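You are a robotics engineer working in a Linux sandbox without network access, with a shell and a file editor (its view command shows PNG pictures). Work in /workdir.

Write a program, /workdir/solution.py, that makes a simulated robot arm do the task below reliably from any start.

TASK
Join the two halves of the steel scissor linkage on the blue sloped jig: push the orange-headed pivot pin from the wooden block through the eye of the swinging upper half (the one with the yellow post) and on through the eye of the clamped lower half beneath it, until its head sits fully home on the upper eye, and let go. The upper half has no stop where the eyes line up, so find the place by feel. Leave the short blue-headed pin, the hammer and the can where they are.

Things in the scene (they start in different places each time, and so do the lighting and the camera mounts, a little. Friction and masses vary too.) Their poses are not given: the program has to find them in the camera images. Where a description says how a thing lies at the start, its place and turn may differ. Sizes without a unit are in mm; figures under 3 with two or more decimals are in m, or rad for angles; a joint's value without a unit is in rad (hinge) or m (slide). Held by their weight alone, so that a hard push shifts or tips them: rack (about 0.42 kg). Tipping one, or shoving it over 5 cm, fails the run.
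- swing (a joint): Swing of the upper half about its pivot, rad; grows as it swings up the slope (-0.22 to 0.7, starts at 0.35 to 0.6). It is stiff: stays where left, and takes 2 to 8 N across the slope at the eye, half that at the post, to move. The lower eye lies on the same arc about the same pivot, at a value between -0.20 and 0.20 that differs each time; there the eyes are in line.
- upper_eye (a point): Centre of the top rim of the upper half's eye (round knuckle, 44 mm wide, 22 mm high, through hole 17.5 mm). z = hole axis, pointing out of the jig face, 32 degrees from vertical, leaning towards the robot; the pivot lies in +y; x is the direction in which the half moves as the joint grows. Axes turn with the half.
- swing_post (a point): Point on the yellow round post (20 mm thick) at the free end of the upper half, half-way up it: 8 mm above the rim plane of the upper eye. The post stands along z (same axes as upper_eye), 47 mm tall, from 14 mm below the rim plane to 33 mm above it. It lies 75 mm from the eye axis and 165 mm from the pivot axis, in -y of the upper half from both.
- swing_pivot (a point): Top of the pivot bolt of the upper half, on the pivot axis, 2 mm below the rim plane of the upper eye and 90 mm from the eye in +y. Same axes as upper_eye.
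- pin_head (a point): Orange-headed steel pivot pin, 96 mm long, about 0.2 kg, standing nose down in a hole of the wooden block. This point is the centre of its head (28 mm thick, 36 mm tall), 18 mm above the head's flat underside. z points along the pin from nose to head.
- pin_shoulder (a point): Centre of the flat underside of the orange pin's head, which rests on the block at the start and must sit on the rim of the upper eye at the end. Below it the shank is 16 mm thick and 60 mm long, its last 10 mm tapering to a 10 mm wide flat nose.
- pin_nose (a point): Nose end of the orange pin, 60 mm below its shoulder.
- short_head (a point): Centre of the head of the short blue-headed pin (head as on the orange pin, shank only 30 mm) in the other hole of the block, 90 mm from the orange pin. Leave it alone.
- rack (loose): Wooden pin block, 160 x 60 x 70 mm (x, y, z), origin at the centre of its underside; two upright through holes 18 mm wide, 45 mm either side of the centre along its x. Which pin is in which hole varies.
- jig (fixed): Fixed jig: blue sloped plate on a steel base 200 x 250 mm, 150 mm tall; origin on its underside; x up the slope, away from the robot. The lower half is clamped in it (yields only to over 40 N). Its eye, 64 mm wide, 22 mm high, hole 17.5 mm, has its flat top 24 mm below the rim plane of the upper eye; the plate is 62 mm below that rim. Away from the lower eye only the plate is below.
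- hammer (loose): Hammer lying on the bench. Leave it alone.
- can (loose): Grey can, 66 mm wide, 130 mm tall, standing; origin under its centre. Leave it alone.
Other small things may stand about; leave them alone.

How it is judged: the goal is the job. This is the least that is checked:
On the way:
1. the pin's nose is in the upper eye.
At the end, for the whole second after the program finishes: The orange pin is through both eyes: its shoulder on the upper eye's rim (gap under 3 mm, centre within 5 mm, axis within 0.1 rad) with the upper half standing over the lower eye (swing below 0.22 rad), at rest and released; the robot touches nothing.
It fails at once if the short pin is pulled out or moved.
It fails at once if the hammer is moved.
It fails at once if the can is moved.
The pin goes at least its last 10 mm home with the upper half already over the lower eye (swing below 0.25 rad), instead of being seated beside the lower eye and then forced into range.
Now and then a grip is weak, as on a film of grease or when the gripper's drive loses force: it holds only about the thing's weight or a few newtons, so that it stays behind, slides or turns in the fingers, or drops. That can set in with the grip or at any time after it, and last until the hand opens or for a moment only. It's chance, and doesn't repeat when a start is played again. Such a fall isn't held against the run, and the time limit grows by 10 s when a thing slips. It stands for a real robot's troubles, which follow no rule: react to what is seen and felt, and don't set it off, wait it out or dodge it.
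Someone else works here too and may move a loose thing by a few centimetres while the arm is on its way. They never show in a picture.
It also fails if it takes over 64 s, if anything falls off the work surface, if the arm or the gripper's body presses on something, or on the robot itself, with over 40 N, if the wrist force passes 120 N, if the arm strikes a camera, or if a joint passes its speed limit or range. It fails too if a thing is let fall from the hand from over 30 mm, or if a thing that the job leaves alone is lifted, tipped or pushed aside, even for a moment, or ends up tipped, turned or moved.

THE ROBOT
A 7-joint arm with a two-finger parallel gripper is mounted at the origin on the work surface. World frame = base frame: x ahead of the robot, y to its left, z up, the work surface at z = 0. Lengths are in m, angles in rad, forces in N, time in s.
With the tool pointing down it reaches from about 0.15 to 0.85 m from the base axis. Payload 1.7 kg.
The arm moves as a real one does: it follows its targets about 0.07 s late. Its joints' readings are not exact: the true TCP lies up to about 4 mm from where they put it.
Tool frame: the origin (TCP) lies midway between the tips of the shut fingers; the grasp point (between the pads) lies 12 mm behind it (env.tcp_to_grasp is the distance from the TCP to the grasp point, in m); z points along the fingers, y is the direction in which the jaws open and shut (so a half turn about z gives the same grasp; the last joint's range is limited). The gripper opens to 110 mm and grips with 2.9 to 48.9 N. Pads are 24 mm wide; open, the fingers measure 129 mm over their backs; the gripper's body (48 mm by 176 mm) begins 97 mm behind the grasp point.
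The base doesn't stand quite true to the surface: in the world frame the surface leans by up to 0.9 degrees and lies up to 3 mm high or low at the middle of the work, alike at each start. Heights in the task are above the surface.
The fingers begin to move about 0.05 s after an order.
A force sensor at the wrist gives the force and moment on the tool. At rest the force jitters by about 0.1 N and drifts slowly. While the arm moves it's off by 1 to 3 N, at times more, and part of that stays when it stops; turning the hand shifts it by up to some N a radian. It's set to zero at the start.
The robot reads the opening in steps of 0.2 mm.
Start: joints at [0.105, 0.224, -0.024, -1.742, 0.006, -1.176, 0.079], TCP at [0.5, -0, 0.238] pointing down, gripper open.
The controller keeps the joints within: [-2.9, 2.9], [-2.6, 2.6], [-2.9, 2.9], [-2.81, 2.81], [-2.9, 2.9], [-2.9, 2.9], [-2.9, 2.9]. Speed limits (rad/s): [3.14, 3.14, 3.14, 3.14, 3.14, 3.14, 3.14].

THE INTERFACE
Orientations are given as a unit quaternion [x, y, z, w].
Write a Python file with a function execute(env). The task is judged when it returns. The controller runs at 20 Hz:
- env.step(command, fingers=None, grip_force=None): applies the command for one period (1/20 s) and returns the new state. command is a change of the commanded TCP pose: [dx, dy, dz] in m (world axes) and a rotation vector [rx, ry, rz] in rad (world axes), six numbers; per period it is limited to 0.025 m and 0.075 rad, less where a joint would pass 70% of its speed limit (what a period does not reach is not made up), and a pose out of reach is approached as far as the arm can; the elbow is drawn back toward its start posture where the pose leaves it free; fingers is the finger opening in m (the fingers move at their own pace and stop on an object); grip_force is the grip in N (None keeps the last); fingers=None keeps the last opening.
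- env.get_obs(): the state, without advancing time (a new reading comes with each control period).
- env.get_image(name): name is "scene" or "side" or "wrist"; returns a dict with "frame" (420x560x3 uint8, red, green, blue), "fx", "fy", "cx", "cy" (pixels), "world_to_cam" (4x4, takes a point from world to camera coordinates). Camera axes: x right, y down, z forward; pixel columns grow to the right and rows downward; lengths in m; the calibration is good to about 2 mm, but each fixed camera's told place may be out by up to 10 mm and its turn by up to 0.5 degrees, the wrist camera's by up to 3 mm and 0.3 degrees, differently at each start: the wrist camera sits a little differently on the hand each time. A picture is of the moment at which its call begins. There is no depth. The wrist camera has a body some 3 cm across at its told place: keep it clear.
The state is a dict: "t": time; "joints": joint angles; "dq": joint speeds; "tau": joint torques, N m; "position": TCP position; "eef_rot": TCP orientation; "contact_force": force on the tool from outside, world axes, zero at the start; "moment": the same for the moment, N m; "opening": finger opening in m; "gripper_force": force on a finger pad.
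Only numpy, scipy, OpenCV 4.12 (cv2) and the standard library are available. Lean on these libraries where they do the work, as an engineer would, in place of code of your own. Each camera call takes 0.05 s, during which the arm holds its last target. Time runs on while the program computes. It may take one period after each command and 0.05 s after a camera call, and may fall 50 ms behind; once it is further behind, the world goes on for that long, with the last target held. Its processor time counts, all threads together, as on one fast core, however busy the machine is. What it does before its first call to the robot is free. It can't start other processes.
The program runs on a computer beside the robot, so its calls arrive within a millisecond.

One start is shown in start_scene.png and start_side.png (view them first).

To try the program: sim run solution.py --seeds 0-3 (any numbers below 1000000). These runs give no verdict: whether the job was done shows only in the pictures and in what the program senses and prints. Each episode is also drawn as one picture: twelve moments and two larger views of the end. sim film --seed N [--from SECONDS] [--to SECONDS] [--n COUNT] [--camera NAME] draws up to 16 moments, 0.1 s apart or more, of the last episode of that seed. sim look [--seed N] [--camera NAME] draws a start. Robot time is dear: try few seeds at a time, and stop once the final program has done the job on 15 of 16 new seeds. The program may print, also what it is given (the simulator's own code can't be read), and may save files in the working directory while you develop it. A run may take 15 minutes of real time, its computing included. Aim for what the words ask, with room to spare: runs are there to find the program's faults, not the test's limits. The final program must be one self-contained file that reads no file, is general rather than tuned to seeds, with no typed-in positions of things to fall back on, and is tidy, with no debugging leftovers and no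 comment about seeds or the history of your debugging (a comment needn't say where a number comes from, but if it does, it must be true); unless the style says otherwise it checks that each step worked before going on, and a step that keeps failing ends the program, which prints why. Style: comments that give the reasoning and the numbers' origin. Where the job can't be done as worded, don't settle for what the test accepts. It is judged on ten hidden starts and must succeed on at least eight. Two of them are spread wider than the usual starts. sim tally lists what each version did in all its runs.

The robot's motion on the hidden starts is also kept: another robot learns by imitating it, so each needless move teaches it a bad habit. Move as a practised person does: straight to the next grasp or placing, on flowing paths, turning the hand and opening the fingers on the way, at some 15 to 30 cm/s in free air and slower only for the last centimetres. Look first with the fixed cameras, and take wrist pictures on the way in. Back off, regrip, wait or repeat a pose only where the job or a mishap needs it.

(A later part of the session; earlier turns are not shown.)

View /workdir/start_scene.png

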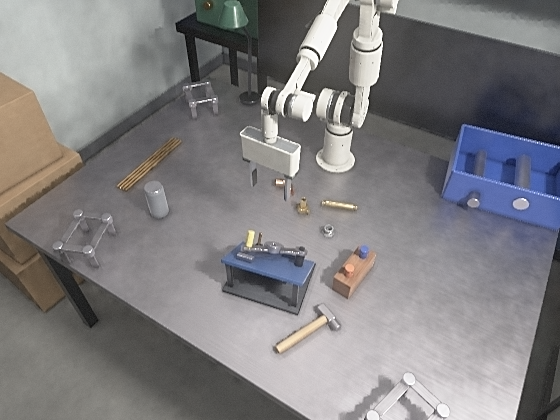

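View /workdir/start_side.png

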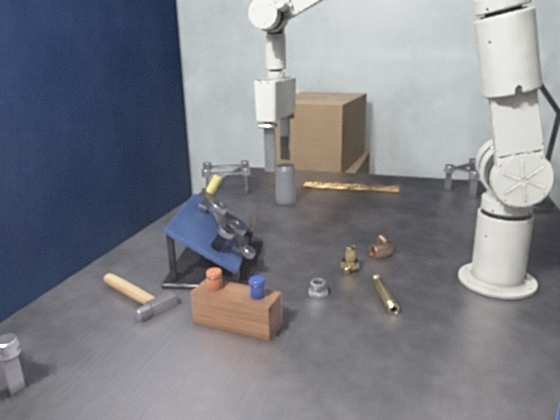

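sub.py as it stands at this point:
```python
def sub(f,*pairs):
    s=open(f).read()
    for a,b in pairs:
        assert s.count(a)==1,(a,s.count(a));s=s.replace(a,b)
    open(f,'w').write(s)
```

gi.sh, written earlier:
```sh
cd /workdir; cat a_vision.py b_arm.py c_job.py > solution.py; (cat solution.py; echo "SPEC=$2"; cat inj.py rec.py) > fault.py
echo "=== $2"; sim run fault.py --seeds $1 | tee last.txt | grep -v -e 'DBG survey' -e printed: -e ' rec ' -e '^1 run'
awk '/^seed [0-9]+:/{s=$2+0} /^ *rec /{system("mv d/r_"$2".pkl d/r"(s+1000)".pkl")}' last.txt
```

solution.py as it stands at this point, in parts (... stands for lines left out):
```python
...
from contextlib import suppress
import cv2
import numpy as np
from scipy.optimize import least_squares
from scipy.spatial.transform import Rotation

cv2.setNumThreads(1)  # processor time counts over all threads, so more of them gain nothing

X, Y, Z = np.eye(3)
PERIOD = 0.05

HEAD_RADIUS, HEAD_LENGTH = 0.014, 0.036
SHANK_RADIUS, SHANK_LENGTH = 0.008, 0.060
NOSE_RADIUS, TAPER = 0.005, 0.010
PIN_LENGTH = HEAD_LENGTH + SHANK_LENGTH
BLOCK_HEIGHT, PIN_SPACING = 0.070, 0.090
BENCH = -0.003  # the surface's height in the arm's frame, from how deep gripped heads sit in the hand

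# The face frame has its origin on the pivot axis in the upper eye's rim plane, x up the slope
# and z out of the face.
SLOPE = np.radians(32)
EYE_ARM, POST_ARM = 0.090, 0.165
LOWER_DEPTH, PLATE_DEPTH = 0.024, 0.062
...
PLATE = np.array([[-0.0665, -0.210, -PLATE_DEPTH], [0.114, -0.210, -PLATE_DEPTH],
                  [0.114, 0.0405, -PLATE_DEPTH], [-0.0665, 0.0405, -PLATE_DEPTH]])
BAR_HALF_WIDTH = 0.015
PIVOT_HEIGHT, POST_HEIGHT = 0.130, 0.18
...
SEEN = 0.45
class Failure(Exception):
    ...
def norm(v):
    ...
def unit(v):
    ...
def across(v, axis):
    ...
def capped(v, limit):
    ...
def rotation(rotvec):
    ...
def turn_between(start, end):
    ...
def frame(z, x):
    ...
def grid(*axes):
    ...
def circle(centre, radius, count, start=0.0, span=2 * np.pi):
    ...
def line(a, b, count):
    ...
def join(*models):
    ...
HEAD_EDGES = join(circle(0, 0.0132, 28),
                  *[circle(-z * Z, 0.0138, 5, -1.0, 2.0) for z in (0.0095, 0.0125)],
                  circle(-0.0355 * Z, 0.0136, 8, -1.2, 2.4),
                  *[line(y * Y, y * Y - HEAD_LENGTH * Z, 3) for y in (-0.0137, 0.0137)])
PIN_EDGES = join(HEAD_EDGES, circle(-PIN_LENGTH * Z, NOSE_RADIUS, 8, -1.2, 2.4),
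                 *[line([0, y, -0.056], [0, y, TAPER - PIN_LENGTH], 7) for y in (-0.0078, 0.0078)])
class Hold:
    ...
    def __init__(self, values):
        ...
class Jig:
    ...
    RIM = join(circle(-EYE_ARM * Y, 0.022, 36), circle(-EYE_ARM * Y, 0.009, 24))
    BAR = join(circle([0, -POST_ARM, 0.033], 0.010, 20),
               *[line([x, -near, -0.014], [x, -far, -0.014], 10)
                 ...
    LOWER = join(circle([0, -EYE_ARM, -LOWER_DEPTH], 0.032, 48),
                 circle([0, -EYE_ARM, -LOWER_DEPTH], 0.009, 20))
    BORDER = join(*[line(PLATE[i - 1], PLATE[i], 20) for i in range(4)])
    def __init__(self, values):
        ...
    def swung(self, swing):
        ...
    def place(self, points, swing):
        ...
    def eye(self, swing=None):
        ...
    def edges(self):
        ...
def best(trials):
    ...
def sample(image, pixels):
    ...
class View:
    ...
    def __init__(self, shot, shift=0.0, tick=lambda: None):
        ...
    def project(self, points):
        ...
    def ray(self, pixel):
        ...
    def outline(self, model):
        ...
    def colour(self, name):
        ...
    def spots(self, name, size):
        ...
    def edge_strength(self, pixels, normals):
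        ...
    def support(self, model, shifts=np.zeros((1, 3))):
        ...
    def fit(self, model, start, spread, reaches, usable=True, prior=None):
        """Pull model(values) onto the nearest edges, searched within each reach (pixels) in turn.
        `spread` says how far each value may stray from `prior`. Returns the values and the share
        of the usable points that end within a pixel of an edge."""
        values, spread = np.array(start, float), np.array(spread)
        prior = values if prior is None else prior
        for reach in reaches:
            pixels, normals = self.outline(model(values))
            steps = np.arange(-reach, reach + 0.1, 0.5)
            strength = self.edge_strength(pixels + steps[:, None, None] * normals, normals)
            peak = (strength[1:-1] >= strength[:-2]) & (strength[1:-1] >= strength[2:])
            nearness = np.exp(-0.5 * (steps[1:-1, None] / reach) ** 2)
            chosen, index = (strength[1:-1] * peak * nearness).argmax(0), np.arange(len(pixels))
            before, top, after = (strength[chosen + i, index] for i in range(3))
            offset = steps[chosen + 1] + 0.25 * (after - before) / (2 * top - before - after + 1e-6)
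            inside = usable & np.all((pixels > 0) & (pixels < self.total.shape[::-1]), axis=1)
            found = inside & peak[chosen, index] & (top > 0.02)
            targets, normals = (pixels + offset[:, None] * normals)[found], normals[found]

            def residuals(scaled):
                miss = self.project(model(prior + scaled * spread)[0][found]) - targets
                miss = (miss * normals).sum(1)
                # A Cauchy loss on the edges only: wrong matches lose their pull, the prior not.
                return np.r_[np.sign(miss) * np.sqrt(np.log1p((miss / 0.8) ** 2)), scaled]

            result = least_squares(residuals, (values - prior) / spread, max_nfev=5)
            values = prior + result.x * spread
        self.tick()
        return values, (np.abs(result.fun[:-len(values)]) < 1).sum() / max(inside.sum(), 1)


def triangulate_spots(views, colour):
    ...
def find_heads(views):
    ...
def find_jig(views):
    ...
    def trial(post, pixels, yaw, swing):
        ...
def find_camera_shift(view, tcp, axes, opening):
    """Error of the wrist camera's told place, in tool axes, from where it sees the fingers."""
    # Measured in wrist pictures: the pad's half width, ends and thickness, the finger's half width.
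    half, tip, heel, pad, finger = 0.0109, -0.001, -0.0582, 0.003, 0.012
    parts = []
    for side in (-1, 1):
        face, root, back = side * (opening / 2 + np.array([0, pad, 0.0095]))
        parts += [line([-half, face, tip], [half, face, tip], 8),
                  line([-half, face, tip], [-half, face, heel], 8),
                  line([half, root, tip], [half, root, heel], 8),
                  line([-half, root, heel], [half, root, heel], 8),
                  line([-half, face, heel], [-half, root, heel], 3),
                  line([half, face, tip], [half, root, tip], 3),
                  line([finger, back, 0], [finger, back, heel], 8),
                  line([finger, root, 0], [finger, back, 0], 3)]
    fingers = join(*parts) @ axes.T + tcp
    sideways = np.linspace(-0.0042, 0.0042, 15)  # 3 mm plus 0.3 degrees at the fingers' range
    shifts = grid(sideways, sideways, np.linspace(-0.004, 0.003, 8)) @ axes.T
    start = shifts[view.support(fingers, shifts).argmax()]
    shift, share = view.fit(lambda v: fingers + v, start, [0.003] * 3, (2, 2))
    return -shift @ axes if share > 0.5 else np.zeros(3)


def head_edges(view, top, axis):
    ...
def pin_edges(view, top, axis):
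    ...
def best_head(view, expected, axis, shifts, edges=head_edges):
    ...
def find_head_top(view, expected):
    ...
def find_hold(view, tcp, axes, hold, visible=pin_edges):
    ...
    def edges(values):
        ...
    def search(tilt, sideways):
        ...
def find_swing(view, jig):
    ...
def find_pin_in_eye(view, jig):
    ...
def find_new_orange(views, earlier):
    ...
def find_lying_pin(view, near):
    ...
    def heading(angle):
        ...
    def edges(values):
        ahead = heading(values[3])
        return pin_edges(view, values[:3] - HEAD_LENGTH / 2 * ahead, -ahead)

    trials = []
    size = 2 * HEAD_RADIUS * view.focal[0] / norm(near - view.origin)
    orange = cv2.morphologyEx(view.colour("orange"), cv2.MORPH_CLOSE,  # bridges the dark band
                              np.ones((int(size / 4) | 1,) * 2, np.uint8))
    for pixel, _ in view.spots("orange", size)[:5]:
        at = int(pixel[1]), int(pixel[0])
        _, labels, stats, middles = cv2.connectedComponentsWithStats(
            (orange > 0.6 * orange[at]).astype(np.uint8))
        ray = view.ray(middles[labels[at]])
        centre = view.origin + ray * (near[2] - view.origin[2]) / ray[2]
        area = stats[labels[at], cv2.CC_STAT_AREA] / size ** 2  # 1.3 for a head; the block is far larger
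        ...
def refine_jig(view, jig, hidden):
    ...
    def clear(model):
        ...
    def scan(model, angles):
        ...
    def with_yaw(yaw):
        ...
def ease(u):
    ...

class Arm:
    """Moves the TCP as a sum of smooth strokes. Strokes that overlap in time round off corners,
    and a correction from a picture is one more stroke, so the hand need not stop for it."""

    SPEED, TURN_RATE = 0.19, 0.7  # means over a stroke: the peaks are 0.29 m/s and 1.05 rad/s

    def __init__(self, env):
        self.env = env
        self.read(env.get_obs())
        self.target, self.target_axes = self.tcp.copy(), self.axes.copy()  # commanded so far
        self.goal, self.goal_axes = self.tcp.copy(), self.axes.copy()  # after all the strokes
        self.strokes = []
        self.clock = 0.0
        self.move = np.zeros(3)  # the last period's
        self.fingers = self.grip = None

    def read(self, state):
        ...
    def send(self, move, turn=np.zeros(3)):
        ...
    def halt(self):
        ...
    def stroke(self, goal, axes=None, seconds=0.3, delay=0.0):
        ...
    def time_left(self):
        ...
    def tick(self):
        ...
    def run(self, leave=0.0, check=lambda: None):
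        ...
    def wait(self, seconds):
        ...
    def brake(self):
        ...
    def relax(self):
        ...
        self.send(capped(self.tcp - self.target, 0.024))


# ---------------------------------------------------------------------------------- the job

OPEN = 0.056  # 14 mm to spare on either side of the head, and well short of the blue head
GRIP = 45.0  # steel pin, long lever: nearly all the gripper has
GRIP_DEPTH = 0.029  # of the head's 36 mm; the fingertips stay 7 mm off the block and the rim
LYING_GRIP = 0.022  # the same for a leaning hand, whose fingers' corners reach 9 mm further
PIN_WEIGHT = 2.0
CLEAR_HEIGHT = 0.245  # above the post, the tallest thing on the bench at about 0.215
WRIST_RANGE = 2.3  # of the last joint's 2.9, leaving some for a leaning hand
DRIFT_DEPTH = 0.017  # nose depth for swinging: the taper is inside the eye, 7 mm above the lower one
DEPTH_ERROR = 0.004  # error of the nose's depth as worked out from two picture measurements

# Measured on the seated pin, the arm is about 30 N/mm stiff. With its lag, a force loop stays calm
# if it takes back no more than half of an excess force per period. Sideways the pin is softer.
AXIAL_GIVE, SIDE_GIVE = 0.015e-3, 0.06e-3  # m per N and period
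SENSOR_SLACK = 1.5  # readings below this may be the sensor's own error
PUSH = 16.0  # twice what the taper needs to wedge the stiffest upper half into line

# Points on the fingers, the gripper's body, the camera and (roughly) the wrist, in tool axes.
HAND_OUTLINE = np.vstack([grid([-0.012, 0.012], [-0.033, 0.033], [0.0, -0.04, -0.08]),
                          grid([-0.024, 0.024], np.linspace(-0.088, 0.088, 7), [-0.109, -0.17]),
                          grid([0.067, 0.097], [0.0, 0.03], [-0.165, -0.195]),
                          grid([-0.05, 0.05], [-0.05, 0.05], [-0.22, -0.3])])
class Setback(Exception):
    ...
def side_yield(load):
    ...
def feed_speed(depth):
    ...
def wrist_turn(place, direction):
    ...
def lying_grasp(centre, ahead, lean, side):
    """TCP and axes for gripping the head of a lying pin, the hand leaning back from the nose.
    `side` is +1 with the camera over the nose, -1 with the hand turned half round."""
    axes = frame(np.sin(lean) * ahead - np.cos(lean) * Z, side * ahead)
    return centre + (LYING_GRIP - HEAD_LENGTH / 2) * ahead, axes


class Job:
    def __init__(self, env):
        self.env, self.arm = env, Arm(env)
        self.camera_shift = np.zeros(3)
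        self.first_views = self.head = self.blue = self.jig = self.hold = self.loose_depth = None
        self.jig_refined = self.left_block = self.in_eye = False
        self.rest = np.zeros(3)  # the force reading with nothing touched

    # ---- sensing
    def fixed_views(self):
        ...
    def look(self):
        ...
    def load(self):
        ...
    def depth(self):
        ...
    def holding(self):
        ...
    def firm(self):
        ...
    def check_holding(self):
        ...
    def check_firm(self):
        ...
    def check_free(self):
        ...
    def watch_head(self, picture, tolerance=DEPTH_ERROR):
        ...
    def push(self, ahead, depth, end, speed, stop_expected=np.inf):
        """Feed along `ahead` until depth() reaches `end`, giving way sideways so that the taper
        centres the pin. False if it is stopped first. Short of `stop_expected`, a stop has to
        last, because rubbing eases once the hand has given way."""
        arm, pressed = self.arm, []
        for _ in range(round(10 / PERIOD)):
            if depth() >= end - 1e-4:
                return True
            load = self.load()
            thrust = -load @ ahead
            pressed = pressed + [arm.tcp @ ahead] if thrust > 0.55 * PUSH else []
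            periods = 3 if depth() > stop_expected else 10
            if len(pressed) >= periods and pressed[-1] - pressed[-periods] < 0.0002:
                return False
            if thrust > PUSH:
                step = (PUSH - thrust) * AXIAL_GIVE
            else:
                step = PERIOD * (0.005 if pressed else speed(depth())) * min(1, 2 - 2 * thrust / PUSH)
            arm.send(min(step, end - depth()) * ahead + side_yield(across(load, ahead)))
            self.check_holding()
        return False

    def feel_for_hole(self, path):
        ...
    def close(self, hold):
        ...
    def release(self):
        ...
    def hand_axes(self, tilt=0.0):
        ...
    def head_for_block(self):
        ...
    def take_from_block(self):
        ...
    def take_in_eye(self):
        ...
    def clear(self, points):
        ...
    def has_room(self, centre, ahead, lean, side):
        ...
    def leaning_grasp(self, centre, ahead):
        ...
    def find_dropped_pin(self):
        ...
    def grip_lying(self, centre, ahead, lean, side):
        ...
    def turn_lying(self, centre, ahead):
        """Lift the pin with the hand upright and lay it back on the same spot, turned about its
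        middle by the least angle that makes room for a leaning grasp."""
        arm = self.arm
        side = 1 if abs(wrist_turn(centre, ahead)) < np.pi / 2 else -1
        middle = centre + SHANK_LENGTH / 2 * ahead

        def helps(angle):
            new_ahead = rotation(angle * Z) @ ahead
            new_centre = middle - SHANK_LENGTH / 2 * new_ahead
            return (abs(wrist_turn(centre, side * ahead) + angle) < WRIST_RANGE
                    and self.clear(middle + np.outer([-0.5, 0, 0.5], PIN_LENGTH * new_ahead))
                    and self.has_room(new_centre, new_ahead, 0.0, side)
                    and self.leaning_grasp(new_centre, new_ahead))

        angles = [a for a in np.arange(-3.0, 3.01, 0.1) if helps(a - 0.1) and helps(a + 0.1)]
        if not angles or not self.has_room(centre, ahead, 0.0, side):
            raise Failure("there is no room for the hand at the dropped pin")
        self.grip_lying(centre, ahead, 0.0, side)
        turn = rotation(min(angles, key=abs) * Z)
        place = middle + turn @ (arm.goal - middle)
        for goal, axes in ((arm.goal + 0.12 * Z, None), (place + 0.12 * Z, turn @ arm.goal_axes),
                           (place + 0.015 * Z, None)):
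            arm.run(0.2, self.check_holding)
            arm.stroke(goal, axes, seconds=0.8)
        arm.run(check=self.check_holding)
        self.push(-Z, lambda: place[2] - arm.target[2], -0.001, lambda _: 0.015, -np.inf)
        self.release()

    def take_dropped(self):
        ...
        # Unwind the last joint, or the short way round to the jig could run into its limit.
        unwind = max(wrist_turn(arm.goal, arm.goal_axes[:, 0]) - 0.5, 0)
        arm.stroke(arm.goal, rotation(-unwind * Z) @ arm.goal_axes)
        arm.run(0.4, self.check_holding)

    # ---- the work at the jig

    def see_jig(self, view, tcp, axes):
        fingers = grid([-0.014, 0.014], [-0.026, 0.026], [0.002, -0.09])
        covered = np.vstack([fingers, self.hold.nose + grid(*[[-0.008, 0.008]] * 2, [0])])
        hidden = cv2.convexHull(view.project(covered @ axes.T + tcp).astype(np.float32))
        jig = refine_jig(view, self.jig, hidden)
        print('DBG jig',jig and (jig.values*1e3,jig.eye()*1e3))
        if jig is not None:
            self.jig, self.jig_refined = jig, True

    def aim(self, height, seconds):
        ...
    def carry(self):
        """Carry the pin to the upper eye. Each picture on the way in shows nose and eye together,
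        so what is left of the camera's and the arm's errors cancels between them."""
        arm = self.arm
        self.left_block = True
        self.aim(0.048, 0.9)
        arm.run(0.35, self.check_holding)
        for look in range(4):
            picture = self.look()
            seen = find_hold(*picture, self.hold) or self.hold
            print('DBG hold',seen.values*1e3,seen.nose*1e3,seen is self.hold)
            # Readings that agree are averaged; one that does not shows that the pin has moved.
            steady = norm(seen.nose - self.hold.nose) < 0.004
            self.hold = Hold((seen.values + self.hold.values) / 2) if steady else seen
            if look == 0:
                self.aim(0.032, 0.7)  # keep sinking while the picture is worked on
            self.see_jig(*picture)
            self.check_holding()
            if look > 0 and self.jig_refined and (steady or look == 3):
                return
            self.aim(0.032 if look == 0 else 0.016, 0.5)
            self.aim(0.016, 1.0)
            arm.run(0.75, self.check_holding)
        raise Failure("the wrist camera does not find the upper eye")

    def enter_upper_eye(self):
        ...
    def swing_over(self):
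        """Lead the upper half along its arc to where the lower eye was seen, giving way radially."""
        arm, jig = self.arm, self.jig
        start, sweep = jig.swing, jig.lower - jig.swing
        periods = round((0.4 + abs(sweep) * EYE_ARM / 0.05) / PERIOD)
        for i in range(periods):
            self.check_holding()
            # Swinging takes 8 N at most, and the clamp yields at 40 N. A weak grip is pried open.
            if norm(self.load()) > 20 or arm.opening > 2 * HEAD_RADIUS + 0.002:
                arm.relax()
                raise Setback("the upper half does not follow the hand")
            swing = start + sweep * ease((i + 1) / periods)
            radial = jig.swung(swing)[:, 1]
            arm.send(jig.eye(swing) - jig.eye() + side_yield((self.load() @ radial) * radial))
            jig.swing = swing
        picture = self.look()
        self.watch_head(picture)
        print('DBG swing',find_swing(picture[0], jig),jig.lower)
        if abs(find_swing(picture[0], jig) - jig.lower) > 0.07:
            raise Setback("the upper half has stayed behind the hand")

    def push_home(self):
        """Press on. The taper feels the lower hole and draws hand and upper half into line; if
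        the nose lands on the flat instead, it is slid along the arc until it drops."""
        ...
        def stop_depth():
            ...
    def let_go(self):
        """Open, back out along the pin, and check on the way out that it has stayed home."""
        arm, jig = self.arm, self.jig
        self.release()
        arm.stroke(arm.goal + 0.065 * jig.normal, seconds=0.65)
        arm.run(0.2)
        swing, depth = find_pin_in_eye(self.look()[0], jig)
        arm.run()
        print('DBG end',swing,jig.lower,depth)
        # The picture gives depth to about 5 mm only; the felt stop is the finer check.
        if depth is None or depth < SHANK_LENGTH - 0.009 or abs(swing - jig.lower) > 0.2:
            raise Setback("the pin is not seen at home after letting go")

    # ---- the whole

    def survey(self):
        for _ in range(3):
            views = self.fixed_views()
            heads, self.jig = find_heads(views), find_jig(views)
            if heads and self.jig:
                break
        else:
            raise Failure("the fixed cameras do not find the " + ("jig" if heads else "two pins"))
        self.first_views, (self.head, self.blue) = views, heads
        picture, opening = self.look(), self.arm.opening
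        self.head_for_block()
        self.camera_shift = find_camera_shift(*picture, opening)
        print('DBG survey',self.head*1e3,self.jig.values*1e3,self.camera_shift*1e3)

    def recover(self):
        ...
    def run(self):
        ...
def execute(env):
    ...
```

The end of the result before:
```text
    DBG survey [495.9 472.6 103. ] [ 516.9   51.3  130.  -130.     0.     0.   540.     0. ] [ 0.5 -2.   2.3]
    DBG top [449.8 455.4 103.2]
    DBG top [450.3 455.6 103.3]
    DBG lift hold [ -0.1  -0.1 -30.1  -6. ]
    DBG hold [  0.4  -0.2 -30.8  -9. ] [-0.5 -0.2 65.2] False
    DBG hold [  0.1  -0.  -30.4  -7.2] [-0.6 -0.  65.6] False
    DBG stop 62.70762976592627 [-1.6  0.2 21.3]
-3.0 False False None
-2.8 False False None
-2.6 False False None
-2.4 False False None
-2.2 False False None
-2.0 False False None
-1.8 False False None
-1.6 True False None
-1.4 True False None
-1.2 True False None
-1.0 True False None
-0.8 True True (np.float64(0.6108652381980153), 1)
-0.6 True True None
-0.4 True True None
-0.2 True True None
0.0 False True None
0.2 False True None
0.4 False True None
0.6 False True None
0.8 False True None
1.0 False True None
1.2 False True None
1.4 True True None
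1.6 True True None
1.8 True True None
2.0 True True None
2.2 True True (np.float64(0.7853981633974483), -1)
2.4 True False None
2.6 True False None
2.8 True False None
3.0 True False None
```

```bash
cd /workdir; python3 - <<'E'
from sub import sub
sub('c_job.py',("np.arange(-3.0, 3.01, 0.1) if helps(a - 0.1) and helps(a + 0.1)]","np.arange(-3.0, 3.01, 0.04) if helps(a - 0.05) and helps(a + 0.05)]"),
("GRIP_DEPTH = 0.029  # of the head's 36 mm; the fingertips stay 7 mm","GRIP_DEPTH = 0.028  # of the head's 36 mm; the fingertips stay 8 mm"),
("corners reach 9 mm further","corners reach 10 mm further"),
('''        self.release()
        arm.stroke(arm.goal + 0.065''','''        picture = self.look()
        arm.fingers = OPEN
        self.watch_head(picture, tolerance=0.0)
        # In a weak grip the head can ride up, and the stop is then the fingertips' on the rim.
        fingertips = FINGER_HALF_WIDTH * abs(np.sin(self.hold.tilt))
        print('DBG proud',(self.hold.top @ self.hold.ahead + HEAD_LENGTH - fingertips)*1e3)
        if self.hold.top @ self.hold.ahead + HEAD_LENGTH < fingertips + 0.001:
            raise Setback("the head rode up in the fingers, so it may not be home")
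        arm.wait(0.1)
        arm.stroke(arm.goal + 0.065'''),
('''
    def __init__(self, env):
        self.env, self.arm''','''
    """The steps of the task. Each raises Setback or Failure unless it has worked."""

    def __init__(self, env):
        self.env, self.arm'''),
('''        self.first_views = self.head = self.blue = self.jig = self.hold = self.loose_depth = None
        self.jig_refined = self.left_block = self.in_eye = False
''','''        self.first_views = self.jig = self.hold = None
        self.head = self.blue = None  # tops of the two heads as they stand in the block
        self.jig_refined = self.left_block = self.in_eye = False
        self.loose_depth = None  # of the nose, when the pin stands ungripped in the upper eye
'''),
("    def survey(self):\n",'''    def survey(self):
        """Find block and jig with the fixed cameras, and set off for the block."""
'''),
("    def see_jig(self, view, tcp, axes):\n",'''    def see_jig(self, view, tcp, axes):
        """Update the jig's pose from the part of a wrist picture that hand and pin leave free."""
'''),
('''            self.aim(0.032 if look == 0 else 0.016, 0.5)
            self.aim(0.016, 1.0)
''','''            self.aim(0.032 if look == 0 else 0.016, 0.5)  # the correction, quickly
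            self.aim(0.016, 1.0)  # and the descent, which runs on through the next picture
'''),
('''                step = PERIOD * (0.005 if pressed else speed(depth())) * min(1, 2 - 2 * thrust / PUSH)
''','''                step = PERIOD * (0.005 if pressed else speed(depth()))
                step *= min(1, 2 - 2 * thrust / PUSH)
'''),
("DRIFT_DEPTH = 0.017  # nose depth for swinging: the taper is inside the eye, 7 mm above the lower one","DRIFT_DEPTH = 0.017  # nose depth for swinging: taper inside the eye, 7 mm above the lower one"),
("PUSH = 16.0  # twice what the taper needs to wedge the stiffest upper half into line","PUSH = 16.0  # twice the force that moves the stiffest upper half, well under the clamp's 40 N"),
("above the post, the tallest thing on the bench at about 0.215","above the post, the tallest thing near the work at about 0.215"))
sub('a_vision.py',("-0.0582, 0.003, 0.012\n","-0.0582, 0.003\n"),("half, tip, heel, pad, finger =","half, tip, heel, pad ="),
("ends and thickness, the finger's half width.","its two ends and its thickness."),
("line([finger, back, 0], [finger, back, heel], 8)","line([FINGER_HALF_WIDTH, back, 0], [FINGER_HALF_WIDTH, back, heel], 8)"),
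("line([finger, root, 0], [finger, back, 0], 3)","line([FINGER_HALF_WIDTH, root, 0], [FINGER_HALF_WIDTH, back, 0], 3)"),
("PERIOD = 0.05\n","PERIOD = 0.05\nFINGER_HALF_WIDTH = 0.012\n"),
("SHANK_RADIUS, SHANK_LENGTH = 0.008, 0.060\nNOSE_RADIUS, TAPER = 0.005, 0.010","SHANK_LENGTH, TAPER, NOSE_RADIUS = 0.060, 0.010, 0.005"),
("BENCH = -0.003  # the surface's height in the arm's frame, from how deep gripped heads sit in the hand","BENCH = -0.003  # the surface's height near the block, from how deep gripped heads sit in the hand"),
("  # 1.3 for a head; the block is far larger","  # 1.3 for a head"),
('''            chosen, index = (strength[1:-1] * peak * nearness).argmax(0), np.arange(len(pixels))
''','''            chosen, index = (strength[1:-1] * peak * nearness).argmax(0), np.arange(len(pixels))
            # A parabola through the peak and its neighbours places the edge between samples.
'''),
("            offset = steps[chosen + 1] + 0.25 * (after - before) / (2 * top - before - after + 1e-6)\n","            bend = np.maximum(2 * top - before - after, 1e-6)\n            offset = steps[chosen + 1] + 0.25 * (after - before) / bend\n"))
E
cat > build.sh <<'E'
cd /workdir; cat a_vision.py b_arm.py c_job.py | grep -v DBG > solution.py; python3 -m pyflakes solution.py; awk 'length>100{print FILENAME":"FNR": "$0}' solution.py; wc -l solution.py
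E
sh gi.sh 0 "('drop','carry',.25,.3)"; sh build.sh; sed -n '/^# -* the job/,$p' solution.py
```

```text
=== ('drop','carry',.25,.3)
seed 0: ran (34.35 s, 0.15 s of it while the program computed)
  peaks (forces smoothed over 0.04 s; joint_speed as a share of its limit): {'wrist_N': 12.75, 'joint_speed': 0.58}
    Setback at 4.7 s: the pin slipped out of the fingers.
    DBG lying [559.  175.3  11.8 783.8] [0.6]
    DBG lying [558.9 175.5  11.5 839.2] [0.6]
    DBG lying [559.1 176.   10.6 828.1] [0.6]
    DBG lying [ 549.5  199.    10.7 6230.7] [0.6]
    DBG lying [ 549.6  199.1   11.  6230.5] [0.6]
    DBG lying [ 551.6  198.5   11.5 6233.4] [0.6]
    DBG slid 0.28844227856842863 False
    DBG slid 0.24509578069679727 False
    DBG swing -0.005999999999999783 -0.01834600414020796
    DBG stop 57.81382931097551 [ 0.6 -3.1 13.2]
    DBG slid 0.14820393157027806 False
    DBG proud 4.105872307290036
    DBG in eye 0.705670601368005
    DBG end -0.011999999999999789 -0.01834600414020796 0.05800000000000003
    The pin is home through both eyes.
seed 0 drawn, picture: /workdir/pics/film_46_0.png
solution.py:440:     """Places where the fixed cameras show orange that they did not show earlier, likeliest first."""
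solution.py:444:     places = [point for _, point, _ in triangulate_spots(views, "new") if -0.03 < point[2] < 0.2][:1]
solution.py:860:         in_blue = (np.linalg.norm((points - self.blue)[:, :2], axis=1) < 0.035) & (block[:, 2] < 0.01)
solution.py:1037:         """Lead the upper half along its arc to where the lower eye was seen, giving way radially."""
1168 solution.py
# ---------------------------------------------------------------------------------- the job

OPEN = 0.056  # 14 mm to spare on either side of the head, and well short of the blue head
GRIP = 45.0  # steel pin, long lever: nearly all the gripper has
GRIP_DEPTH = 0.028  # of the head's 36 mm; the fingertips stay 8 mm off the block and the rim
LYING_GRIP = 0.022  # the same for a leaning hand, whose fingers' corners reach 10 mm further
PIN_WEIGHT = 2.0
CLEAR_HEIGHT = 0.245  # above the post, the tallest thing near the work at about 0.215
WRIST_RANGE = 2.3  # of the last joint's 2.9, leaving some for a leaning hand
DRIFT_DEPTH = 0.017  # nose depth for swinging: taper inside the eye, 7 mm above the lower one
DEPTH_ERROR = 0.004  # error of the nose's depth as worked out from two picture measurements

# Measured on the seated pin, the arm is about 30 N/mm stiff. With its lag, a force loop stays calm
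# if it takes back no more than half of an excess force per period. Sideways the pin is softer.
AXIAL_GIVE, SIDE_GIVE = 0.015e-3, 0.06e-3  # m per N and period
SENSOR_SLACK = 1.5  # readings below this may be the sensor's own error
PUSH = 16.0  # twice the force that moves the stiffest upper half, well under the clamp's 40 N

# Points on the fingers, the gripper's body, the camera and (roughly) the wrist, in tool axes.
HAND_OUTLINE = np.vstack([grid([-0.012, 0.012], [-0.033, 0.033], [0.0, -0.04, -0.08]),
                          grid([-0.024, 0.024], np.linspace(-0.088, 0.088, 7), [-0.109, -0.17]),
                          grid([0.067, 0.097], [0.0, 0.03], [-0.165, -0.195]),
                          grid([-0.05, 0.05], [-0.05, 0.05], [-0.22, -0.3])])


class Setback(Exception):
    """Something went wrong that a fresh grip may put right."""


def side_yield(load):
    """The step that gives way to a sideways load."""
    return capped((load - capped(load, SENSOR_SLACK)) * SIDE_GIVE, 0.0005)


def feed_speed(depth):
    """Speed of the pin by its nose's depth: slow wherever it can strike steel (the rim at 0, the
    lower eye at 24 mm, home at 60 mm), since a hard stop gives some 2 N per mm/s."""
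    return 1e-3 * np.interp(depth * 1e3, [-12, -3, 2, 7, 14, 21, 26, 33, 48, 56],
                            [45, 14, 14, 30, 30, 13, 13, 35, 35, 7])


def wrist_turn(place, direction):
    """Angle from the arm's own direction at `place` to `direction`: about the last joint's turn."""
    return np.arctan2(np.cross(place, direction)[2], place[:2] @ direction[:2])


def lying_grasp(centre, ahead, lean, side):
    """TCP and axes for gripping the head of a lying pin, the hand leaning back from the nose.
    `side` is +1 with the camera over the nose, -1 with the hand turned half round."""
    axes = frame(np.sin(lean) * ahead - np.cos(lean) * Z, side * ahead)
    return centre + (LYING_GRIP - HEAD_LENGTH / 2) * ahead, axes


class Job:
    """The steps of the task. Each raises Setback or Failure unless it has worked."""

    def __init__(self, env):
        self.env, self.arm = env, Arm(env)
        self.camera_shift = np.zeros(3)
        self.first_views = self.jig = self.hold = None
        self.head = self.blue = None  # tops of the two heads as they stand in the block
        self.jig_refined = self.left_block = self.in_eye = False
        self.loose_depth = None  # of the nose, when the pin stands ungripped in the upper eye
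        self.rest = np.zeros(3)  # the force reading with nothing touched

    # ---- sensing

    def fixed_views(self):
        return [View(self.env.get_image(name)) for name in ("scene", "side")]

    def look(self):
        """A wrist picture, with the hand's position and axes at that moment."""
        arm = self.arm
        arm.read(self.env.get_obs())
        view = View(self.env.get_image("wrist"), arm.axes @ self.camera_shift, arm.tick)
        return view, arm.tcp, arm.axes

    def load(self):
        return self.arm.force - self.rest

    def depth(self):
        """How far below the upper eye's rim the nose has been sent."""
        nose = self.arm.target + self.arm.target_axes @ self.hold.nose
        return (self.jig.pivot - nose) @ self.jig.normal

    def holding(self):
        return self.arm.opening > 2 * HEAD_RADIUS - 0.004

    def firm(self):
        return (self.holding() and self.arm.opening < 2 * HEAD_RADIUS + 0.002
                and self.arm.state["gripper_force"] > 0.8 * GRIP)

    def check_holding(self):
        if not self.holding():
            self.arm.brake()
            raise Setback("the pin slipped out of the fingers")

    def check_firm(self):
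        if not self.firm():
            raise Setback("the grip on the pin is not firm")

    def check_free(self):
        if norm(self.load()) > 8:
            self.arm.relax()
            raise Setback("the fingers met something on their way")

    def watch_head(self, picture, tolerance=DEPTH_ERROR):
        """With the shank in the eye, see whether the head has slid along the fingers."""
        seen = find_hold(*picture, self.hold, head_edges) or self.hold
        slid = (seen.top - self.hold.top) @ self.hold.ahead
        if abs(slid) > tolerance:
            self.hold = Hold(np.r_[self.hold.top + slid * self.hold.ahead, self.hold.tilt])

    # ---- moves by feel

    def push(self, ahead, depth, end, speed, stop_expected=np.inf):
        """Feed along `ahead` until depth() reaches `end`, giving way sideways so that the taper
        centres the pin. False if it is stopped first. Short of `stop_expected`, a stop has to
        last, because rubbing eases once the hand has given way."""
        arm, pressed = self.arm, []
        for _ in range(round(10 / PERIOD)):
            if depth() >= end - 1e-4:
                return True
            load = self.load()
            thrust = -load @ ahead
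            pressed = pressed + [arm.tcp @ ahead] if thrust > 0.55 * PUSH else []
            periods = 3 if depth() > stop_expected else 10
            if len(pressed) >= periods and pressed[-1] - pressed[-periods] < 0.0002:
                return False
            if thrust > PUSH:
                step = (PUSH - thrust) * AXIAL_GIVE
            else:
                step = PERIOD * (0.005 if pressed else speed(depth()))
                step *= min(1, 2 - 2 * thrust / PUSH)
            arm.send(min(step, end - depth()) * ahead + side_yield(across(load, ahead)))
            self.check_holding()
        return False

    def feel_for_hole(self, path):
        """Slide the nose along `path` (offsets) while it leans on a flat face, until it sinks."""
        arm, normal = self.arm, self.jig.normal
        steps, level = list(np.diff(path, axis=0)), arm.tcp @ normal
        while steps:
            if level - arm.tcp @ normal > 0.0012:
                return True
            # Lean with 5 N, and slide only in contact so that the nose cannot skip the hole.
            thrust = self.load() @ normal
            if thrust > 2.5:
                arm.send(steps.pop(0) + (thrust - 5) * AXIAL_GIVE * normal)
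            else:
                arm.send(-0.00012 * normal)
            self.check_holding()
        return False

    # ---- taking and leaving the pin

    def close(self, hold):
        """Close on the head as the last stroke ends; the fingers need 0.25 s to reach it."""
        arm = self.arm
        arm.run(0.1, self.check_free)
        arm.fingers, arm.grip, self.hold = 0.0, GRIP, hold
        for _ in range(round(0.8 / PERIOD)):
            arm.tick()
            if self.firm():
                break
        arm.tick()
        self.check_firm()

    def release(self):
        self.arm.fingers = OPEN
        self.arm.wait(0.2)

    def hand_axes(self, tilt=0.0):
        """The hand's axes at the jig. The jaws close along the swing (taken half-way), so that
        the pads' faces carry the swinging force, not their friction; the camera looks on from the
        post's side, with both eyes in view."""
        return frame(-self.jig.normal, -self.jig.swung(0.25)[:, 1]) @ rotation(-tilt * Y)

    def head_for_block(self):
        # The head is round, so any turn of the hand will do: make half of the jig's turn now.
        turn = unit(across(self.hand_axes()[:, 0], Z)) + X
        self.arm.stroke(self.head + 0.045 * Z, frame(-Z, turn))
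        self.arm.fingers = OPEN

    def take_from_block(self):
        """Sink over the head, and go down around it only once a picture from just above agrees
        with the one before, because the block may be moved while the hand is on its way."""
        arm = self.arm
        arm.run(0.3)
        for _ in range(5):
            top = find_head_top(self.look()[0], self.head)
            if top is None:  # a finger may hide it; the fixed cameras look in from the side
                self.head, self.blue = find_heads(self.fixed_views()) or (self.head, self.blue)
                arm.stroke(self.head + 0.035 * Z)
                arm.run()
                continue
            error, self.head = norm((top - self.head)[:2]), top
            arm.stroke(np.r_[top[:2], arm.goal[2]], seconds=0.25 + 8 * error)
            if arm.goal[2] < top[2] + 0.02 and error < 0.006:
                break
            arm.stroke(top + 0.012 * Z, seconds=0.55)
            arm.run(0.2)
        else:
            self.left_block = self.hold is not None  # if it was ever gripped, look elsewhere next
            raise Setback("the wrist camera does not find the orange head in the block")
        self.rest = arm.force
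        arm.stroke(top - GRIP_DEPTH * Z, seconds=0.65)
        self.close(Hold([0, 0, -GRIP_DEPTH, 0]))

        # Straight up until the nose is out; a picture on the way shows whether the pin follows.
        grasp = arm.goal
        arm.stroke(grasp + 0.14 * Z, seconds=1.1)
        while arm.time_left() > 0.68 and self.firm():
            arm.tick()
        if self.firm():
            self.hold = find_hold(*self.look(), self.hold) or self.hold
        self.check_holding()
        if self.hold.top[2] + GRIP_DEPTH > 0.007 or not self.firm():
            arm.brake()
            self.push(-Z, lambda: grasp[2] - arm.target[2], 0.0, lambda _: 0.025, -np.inf)
            raise Setback("the grip gave way, so the pin was put back")

    def take_in_eye(self):
        """Grip the pin afresh where it stands in the upper eye."""
        arm, jig = self.arm, self.jig
        self.rest = arm.force
        arm.fingers = OPEN + 0.014  # room for a pin that leans
        arm.stroke(jig.eye() + (PIN_LENGTH - self.loose_depth - GRIP_DEPTH) * jig.normal,
                   self.hand_axes(), seconds=0.7)
        self.close(Hold([0, 0, -GRIP_DEPTH, 0]))
        self.rest = self.rest - PIN_WEIGHT * Z
        self.watch_head(self.look(), tolerance=0.0)
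        if self.hold.top[2] + GRIP_DEPTH > 0.008:  # a wedged pin comes free as it is straightened
            raise Setback("the pin sank as the fingers closed, so the grip is too shallow")
        if self.depth() < LOWER_DEPTH + 0.006 or abs(jig.swing - jig.lower) > 0.25:
            # It stands on or beside the lower eye, not in it: draw it clear for swinging.
            arm.stroke(arm.goal + max(self.depth() - DRIFT_DEPTH, 0) * jig.normal, seconds=0.8)
            arm.run(check=self.check_holding)

    # ---- a dropped pin

    def clear(self, points):
        """Whether all the points keep about 1 cm from the block, the short pin and the jig."""
        jig = self.jig
        block = (points - (self.head + self.blue) / 2) @ frame(Z, self.head - self.blue)
        in_block = np.all(np.abs(block[:, :2]) < [0.092, 0.042], axis=1) & (block[:, 2] < -0.026)
        in_blue = (np.linalg.norm((points - self.blue)[:, :2], axis=1) < 0.035) & (block[:, 2] < 0.01)
        plan = (points - jig.place(PLATE.mean(0), 0.0)) @ frame(Z, jig.axes[:, 0])
        in_jig = (np.all(np.abs(plan[:, :2]) < [0.12, 0.14], axis=1)
                  & ((points - jig.pivot) @ jig.normal < 0.005))
        post = jig.place(np.array([0, -POST_ARM, 0.02]), jig.swing)
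        in_post = np.linalg.norm(points - post, axis=1) < 0.03
        return not np.any(in_block | in_blue | in_jig | in_post)

    def has_room(self, centre, ahead, lean, side):
        tcp, axes = lying_grasp(centre, ahead, lean, side)
        return self.clear(HAND_OUTLINE @ axes.T + tcp)

    def leaning_grasp(self, centre, ahead):
        """(lean, side) of a leaning grasp for which there is room, or None. With less lean than
        35 degrees, the hand would later come too near the jig's face."""
        side = 1 if abs(wrist_turn(centre, ahead)) < WRIST_RANGE else -1
        return next(((lean, side) for lean in np.radians([45, 35])
                     if self.has_room(centre, ahead, lean, side)), None)

    def find_dropped_pin(self):
        """Look with the wrist camera wherever the fixed ones show new orange. Returns the head's
        centre and the nose's direction."""
        arm = self.arm
        arm.stroke(np.r_[arm.goal[:2], max(arm.goal[2], CLEAR_HEIGHT)])
        arm.run(0.3)
        for place in find_new_orange(self.fixed_views(), self.first_views):
            if place[2] > 0.05 and norm(place - self.jig.eye()) < 0.14:
                raise Failure("the pin has fallen into the linkage, out of the fingers' reach")
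            place[2] = BENCH + HEAD_RADIUS + (BLOCK_HEIGHT if place[2] > 0.05 else 0)
            outward = unit(across(place, Z))
            arm.stroke(np.r_[place[:2], CLEAR_HEIGHT] - 0.03 * outward, frame(-Z, outward))
            arm.run()
            pin = None
            for _ in range(12):  # it may still be rolling
                before, pin = pin, find_lying_pin(self.look()[0], place)
                if pin is None:
                    break
                if before and norm((pin[0] - before[0])[:2]) < 0.002:
                    return pin
        self.left_block = False  # it may have fallen back into the block: look there next
        raise Setback("the dropped pin is not to be seen lying still")

    def grip_lying(self, centre, ahead, lean, side):
        """Turn the hand while it is still high up, sink, look once more, and grip the head."""
        arm = self.arm
        tcp, axes = lying_grasp(centre, ahead, lean, side)
        arm.stroke(np.r_[tcp[:2], arm.goal[2]], axes)
        arm.fingers = 0.046  # narrower than usual, for whatever may lie beside the pin
        arm.run(0.5)
        arm.stroke(tcp + 0.04 * Z)
        arm.run()
        pin = find_lying_pin(self.look()[0], centre) or (centre, ahead)
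        if norm(pin[0] - centre) > 0.015:
            raise Setback("the dropped pin has rolled on")
        tcp, axes = lying_grasp(*pin, lean, side)
        self.rest = arm.force
        arm.stroke(tcp + 0.025 * Z, axes)
        arm.run(check=self.check_free)
        # Down until a fingertip touches, so that the pads reach below the head's middle.
        while arm.target[2] > tcp[2] - 0.010 and self.load()[2] < 4:
            arm.send(-PERIOD * np.interp(arm.target[2] - tcp[2], [0, 0.015], [0.010, 0.025]) * Z)
        arm.stroke(arm.goal + 0.0015 * Z, seconds=0.15)
        arm.run()
        if arm.target[2] > tcp[2] + 0.007:
            raise Setback("the fingers cannot get down around the dropped pin")
        top = (pin[0] - HEAD_LENGTH / 2 * pin[1] - arm.goal) @ axes
        self.close(Hold(np.r_[top, side * (np.pi / 2 - lean)]))

    def turn_lying(self, centre, ahead):
        """Lift the pin with the hand upright and lay it back on the same spot, turned about its
        middle by the least angle that makes room for a leaning grasp."""
        arm = self.arm
        side = 1 if abs(wrist_turn(centre, ahead)) < np.pi / 2 else -1
        middle = centre + SHANK_LENGTH / 2 * ahead

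        def helps(angle):
            new_ahead = rotation(angle * Z) @ ahead
            new_centre = middle - SHANK_LENGTH / 2 * new_ahead
            return (abs(wrist_turn(centre, side * ahead) + angle) < WRIST_RANGE
                    and self.clear(middle + np.outer([-0.5, 0, 0.5], PIN_LENGTH * new_ahead))
                    and self.has_room(new_centre, new_ahead, 0.0, side)
                    and self.leaning_grasp(new_centre, new_ahead))

        angles = [a for a in np.arange(-3.0, 3.01, 0.04) if helps(a - 0.05) and helps(a + 0.05)]
        if not angles or not self.has_room(centre, ahead, 0.0, side):
            raise Failure("there is no room for the hand at the dropped pin")
        self.grip_lying(centre, ahead, 0.0, side)
        turn = rotation(min(angles, key=abs) * Z)
        place = middle + turn @ (arm.goal - middle)
        for goal, axes in ((arm.goal + 0.12 * Z, None), (place + 0.12 * Z, turn @ arm.goal_axes),
                           (place + 0.015 * Z, None)):
            arm.run(0.2, self.check_holding)
            arm.stroke(goal, axes, seconds=0.8)
        arm.run(check=self.check_holding)
        self.push(-Z, lambda: place[2] - arm.target[2], -0.001, lambda _: 0.015, -np.inf)
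        self.release()

    def take_dropped(self):
        """Pick the pin up with the hand leaning towards its head; held so, it can go straight
        into the eye."""
        arm = self.arm
        pin = self.find_dropped_pin()
        if not self.leaning_grasp(*pin):
            self.turn_lying(*pin)
            pin = self.find_dropped_pin()
        grasp = self.leaning_grasp(*pin)
        if not grasp:
            raise Failure("there is no room for the hand at the dropped pin, even after turning it")
        self.grip_lying(*pin, *grasp)
        arm.stroke(np.r_[arm.goal[:2], CLEAR_HEIGHT])
        arm.run(0.4, self.check_holding)
        # Unwind the last joint, or the short way round to the jig could run into its limit.
        unwind = max(wrist_turn(arm.goal, arm.goal_axes[:, 0]) - 0.5, 0)
        arm.stroke(arm.goal, rotation(-unwind * Z) @ arm.goal_axes)
        arm.run(0.4, self.check_holding)

    # ---- the work at the jig

    def see_jig(self, view, tcp, axes):
        """Update the jig's pose from the part of a wrist picture that hand and pin leave free."""
        fingers = grid([-0.014, 0.014], [-0.026, 0.026], [0.002, -0.09])
        covered = np.vstack([fingers, self.hold.nose + grid(*[[-0.008, 0.008]] * 2, [0])])
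        hidden = cv2.convexHull(view.project(covered @ axes.T + tcp).astype(np.float32))
        jig = refine_jig(view, self.jig, hidden)
        if jig is not None:
            self.jig, self.jig_refined = jig, True

    def aim(self, height, seconds):
        """A stroke that brings the nose onto the eye's axis, `height` above the rim."""
        axes = self.hand_axes(self.hold.tilt)
        nose = self.jig.eye() + height * self.jig.normal
        self.arm.stroke(nose - axes @ self.hold.nose, axes, seconds)

    def carry(self):
        """Carry the pin to the upper eye. Each picture on the way in shows nose and eye together,
        so what is left of the camera's and the arm's errors cancels between them."""
        arm = self.arm
        self.left_block = True
        self.aim(0.048, 0.9)
        arm.run(0.35, self.check_holding)
        for look in range(4):
            picture = self.look()
            seen = find_hold(*picture, self.hold) or self.hold
            # Readings that agree are averaged; one that does not shows that the pin has moved.
            steady = norm(seen.nose - self.hold.nose) < 0.004
            self.hold = Hold((seen.values + self.hold.values) / 2) if steady else seen
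            if look == 0:
                self.aim(0.032, 0.7)  # keep sinking while the picture is worked on
            self.see_jig(*picture)
            self.check_holding()
            if look > 0 and self.jig_refined and (steady or look == 3):
                return
            self.aim(0.032 if look == 0 else 0.016, 0.5)  # the correction, quickly
            self.aim(0.016, 1.0)  # and the descent, which runs on through the next picture
            arm.run(0.75, self.check_holding)
        raise Failure("the wrist camera does not find the upper eye")

    def enter_upper_eye(self):
        """Put the nose into the upper eye. After a miss it looks again, because a nose slid
        about on the rim would only drag the free upper half along."""
        arm = self.arm
        for _ in range(3):
            self.carry()
            self.aim(0.005, 0.45)
            arm.run(check=self.check_holding)
            self.rest = arm.force
            self.push(-self.jig.normal, self.depth, DRIFT_DEPTH, feed_speed)
            self.watch_head(self.look())
            self.in_eye = self.depth() > DEPTH_ERROR
            if abs(self.depth() - DRIFT_DEPTH) < 0.005:
                return
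            if self.in_eye:
                raise Setback("the pin stuck or slid on its way into the upper eye")
            print("The nose met the upper eye's rim; looking again.")
        raise Failure("the nose keeps missing the upper eye")

    def swing_over(self):
        """Lead the upper half along its arc to where the lower eye was seen, giving way radially."""
        arm, jig = self.arm, self.jig
        start, sweep = jig.swing, jig.lower - jig.swing
        periods = round((0.4 + abs(sweep) * EYE_ARM / 0.05) / PERIOD)
        for i in range(periods):
            self.check_holding()
            # Swinging takes 8 N at most, and the clamp yields at 40 N. A weak grip is pried open.
            if norm(self.load()) > 20 or arm.opening > 2 * HEAD_RADIUS + 0.002:
                arm.relax()
                raise Setback("the upper half does not follow the hand")
            swing = start + sweep * ease((i + 1) / periods)
            radial = jig.swung(swing)[:, 1]
            arm.send(jig.eye(swing) - jig.eye() + side_yield((self.load() @ radial) * radial))
            jig.swing = swing
        picture = self.look()
        self.watch_head(picture)
        if abs(find_swing(picture[0], jig) - jig.lower) > 0.07:
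            raise Setback("the upper half has stayed behind the hand")

    def push_home(self):
        """Press on. The taper feels the lower hole and draws hand and upper half into line; if
        the nose lands on the flat instead, it is slid along the arc until it drops."""
        jig = self.jig

        def stop_depth():
            self.push(-jig.normal, self.depth, SHANK_LENGTH + 0.006, feed_speed,
                      SHANK_LENGTH - DEPTH_ERROR)
            return self.depth()

        depth = stop_depth()
        if abs(depth - LOWER_DEPTH) < 0.005:
            print("The nose met the lower eye's top; feeling for the hole.")
            # 0.15 rad each way (14 mm) keeps the nose on that 64 mm wide top.
            turns = np.r_[np.arange(0, -0.15, -0.006), np.arange(-0.15, 0.15, 0.006)]
            arc = np.array([jig.eye(s) for s in jig.swing + turns if s > -0.22])
            if not self.feel_for_hole(arc):
                raise Setback("the nose does not find the lower eye's hole")
            depth = stop_depth()
        if abs(depth - SHANK_LENGTH) > DEPTH_ERROR:
            raise Setback(f"no solid stop at home (the hand went in {depth * 1e3:.0f} mm)")

    def let_go(self):
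        """Open, back out along the pin, and check on the way out that it has stayed home."""
        arm, jig = self.arm, self.jig
        picture = self.look()
        arm.fingers = OPEN
        self.watch_head(picture, tolerance=0.0)
        # In a weak grip the head can ride up, and the stop is then the fingertips' on the rim.
        fingertips = FINGER_HALF_WIDTH * abs(np.sin(self.hold.tilt))
        if self.hold.top @ self.hold.ahead + HEAD_LENGTH < fingertips + 0.001:
            raise Setback("the head rode up in the fingers, so it may not be home")
        arm.wait(0.1)
        arm.stroke(arm.goal + 0.065 * jig.normal, seconds=0.65)
        arm.run(0.2)
        swing, depth = find_pin_in_eye(self.look()[0], jig)
        arm.run()
        # The picture gives depth to about 5 mm only; the felt stop is the finer check.
        if depth is None or depth < SHANK_LENGTH - 0.009 or abs(swing - jig.lower) > 0.2:
            raise Setback("the pin is not seen at home after letting go")

    # ---- the whole

    def survey(self):
        """Find block and jig with the fixed cameras, and set off for the block."""
        for _ in range(3):
            views = self.fixed_views()
            heads, self.jig = find_heads(views), find_jig(views)
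            if heads and self.jig:
                break
        else:
            raise Failure("the fixed cameras do not find the " + ("jig" if heads else "two pins"))
        self.first_views, (self.head, self.blue) = views, heads
        picture, opening = self.look(), self.arm.opening
        self.head_for_block()
        self.camera_shift = find_camera_shift(*picture, opening)

    def recover(self):
        """Let go, find out where the pin is, and return the step that takes it from there."""
        arm, jig = self.arm, self.jig
        arm.halt()
        if self.in_eye and self.holding():  # rest it on the lower eye, or leave it little to fall
            with suppress(Setback):
                self.push(-jig.normal, self.depth, 0.045, feed_speed, LOWER_DEPTH - DEPTH_ERROR)
        self.release()
        if self.in_eye and abs(self.hold.tilt) > 0.1:  # clear the head, and stand the hand upright
            arm.stroke(arm.goal + 0.06 * jig.normal)
            arm.stroke(jig.eye() + 0.095 * jig.normal, self.hand_axes(), delay=0.25)
            arm.run()
        arm.wait(0.15)
        if self.jig_refined:
            swing, self.loose_depth = find_pin_in_eye(self.look()[0], jig)
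            self.in_eye = self.loose_depth is not None
            if self.in_eye:
                jig.swing = swing
                return self.take_in_eye
        # If it stands in the block right under the hand, there is no need to back off.
        top = find_head_top(self.look()[0], self.head)
        if top is not None and norm((arm.goal - top)[:2]) < 0.004:
            return self.take_from_block
        arm.stroke(np.r_[arm.goal[:2], max(arm.goal[2], self.head[2] + 0.045)])
        arm.run()
        if top is None and self.left_block:
            return self.take_dropped
        self.head, self.blue = find_heads(self.fixed_views()) or (self.head, self.blue)
        self.head_for_block()
        return self.take_from_block

    def run(self):
        self.survey()
        take_pin = self.take_from_block
        for _ in range(7):
            try:
                take_pin()
                if not self.in_eye:
                    self.enter_upper_eye()
                if self.depth() < LOWER_DEPTH:
                    self.swing_over()
                self.push_home()
                self.let_go()
                return
            except Setback as setback:
                print(f"Setback at {self.arm.state['t']:.1f} s: {setback}.")
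                take_pin = self.recover()
        raise Failure("seven tries have each met a setback")


def execute(env):
    try:
        Job(env).run()
        print("The pin is home through both eyes.")
    except Failure as failure:
        print(f"Stopped: {failure}.")
```

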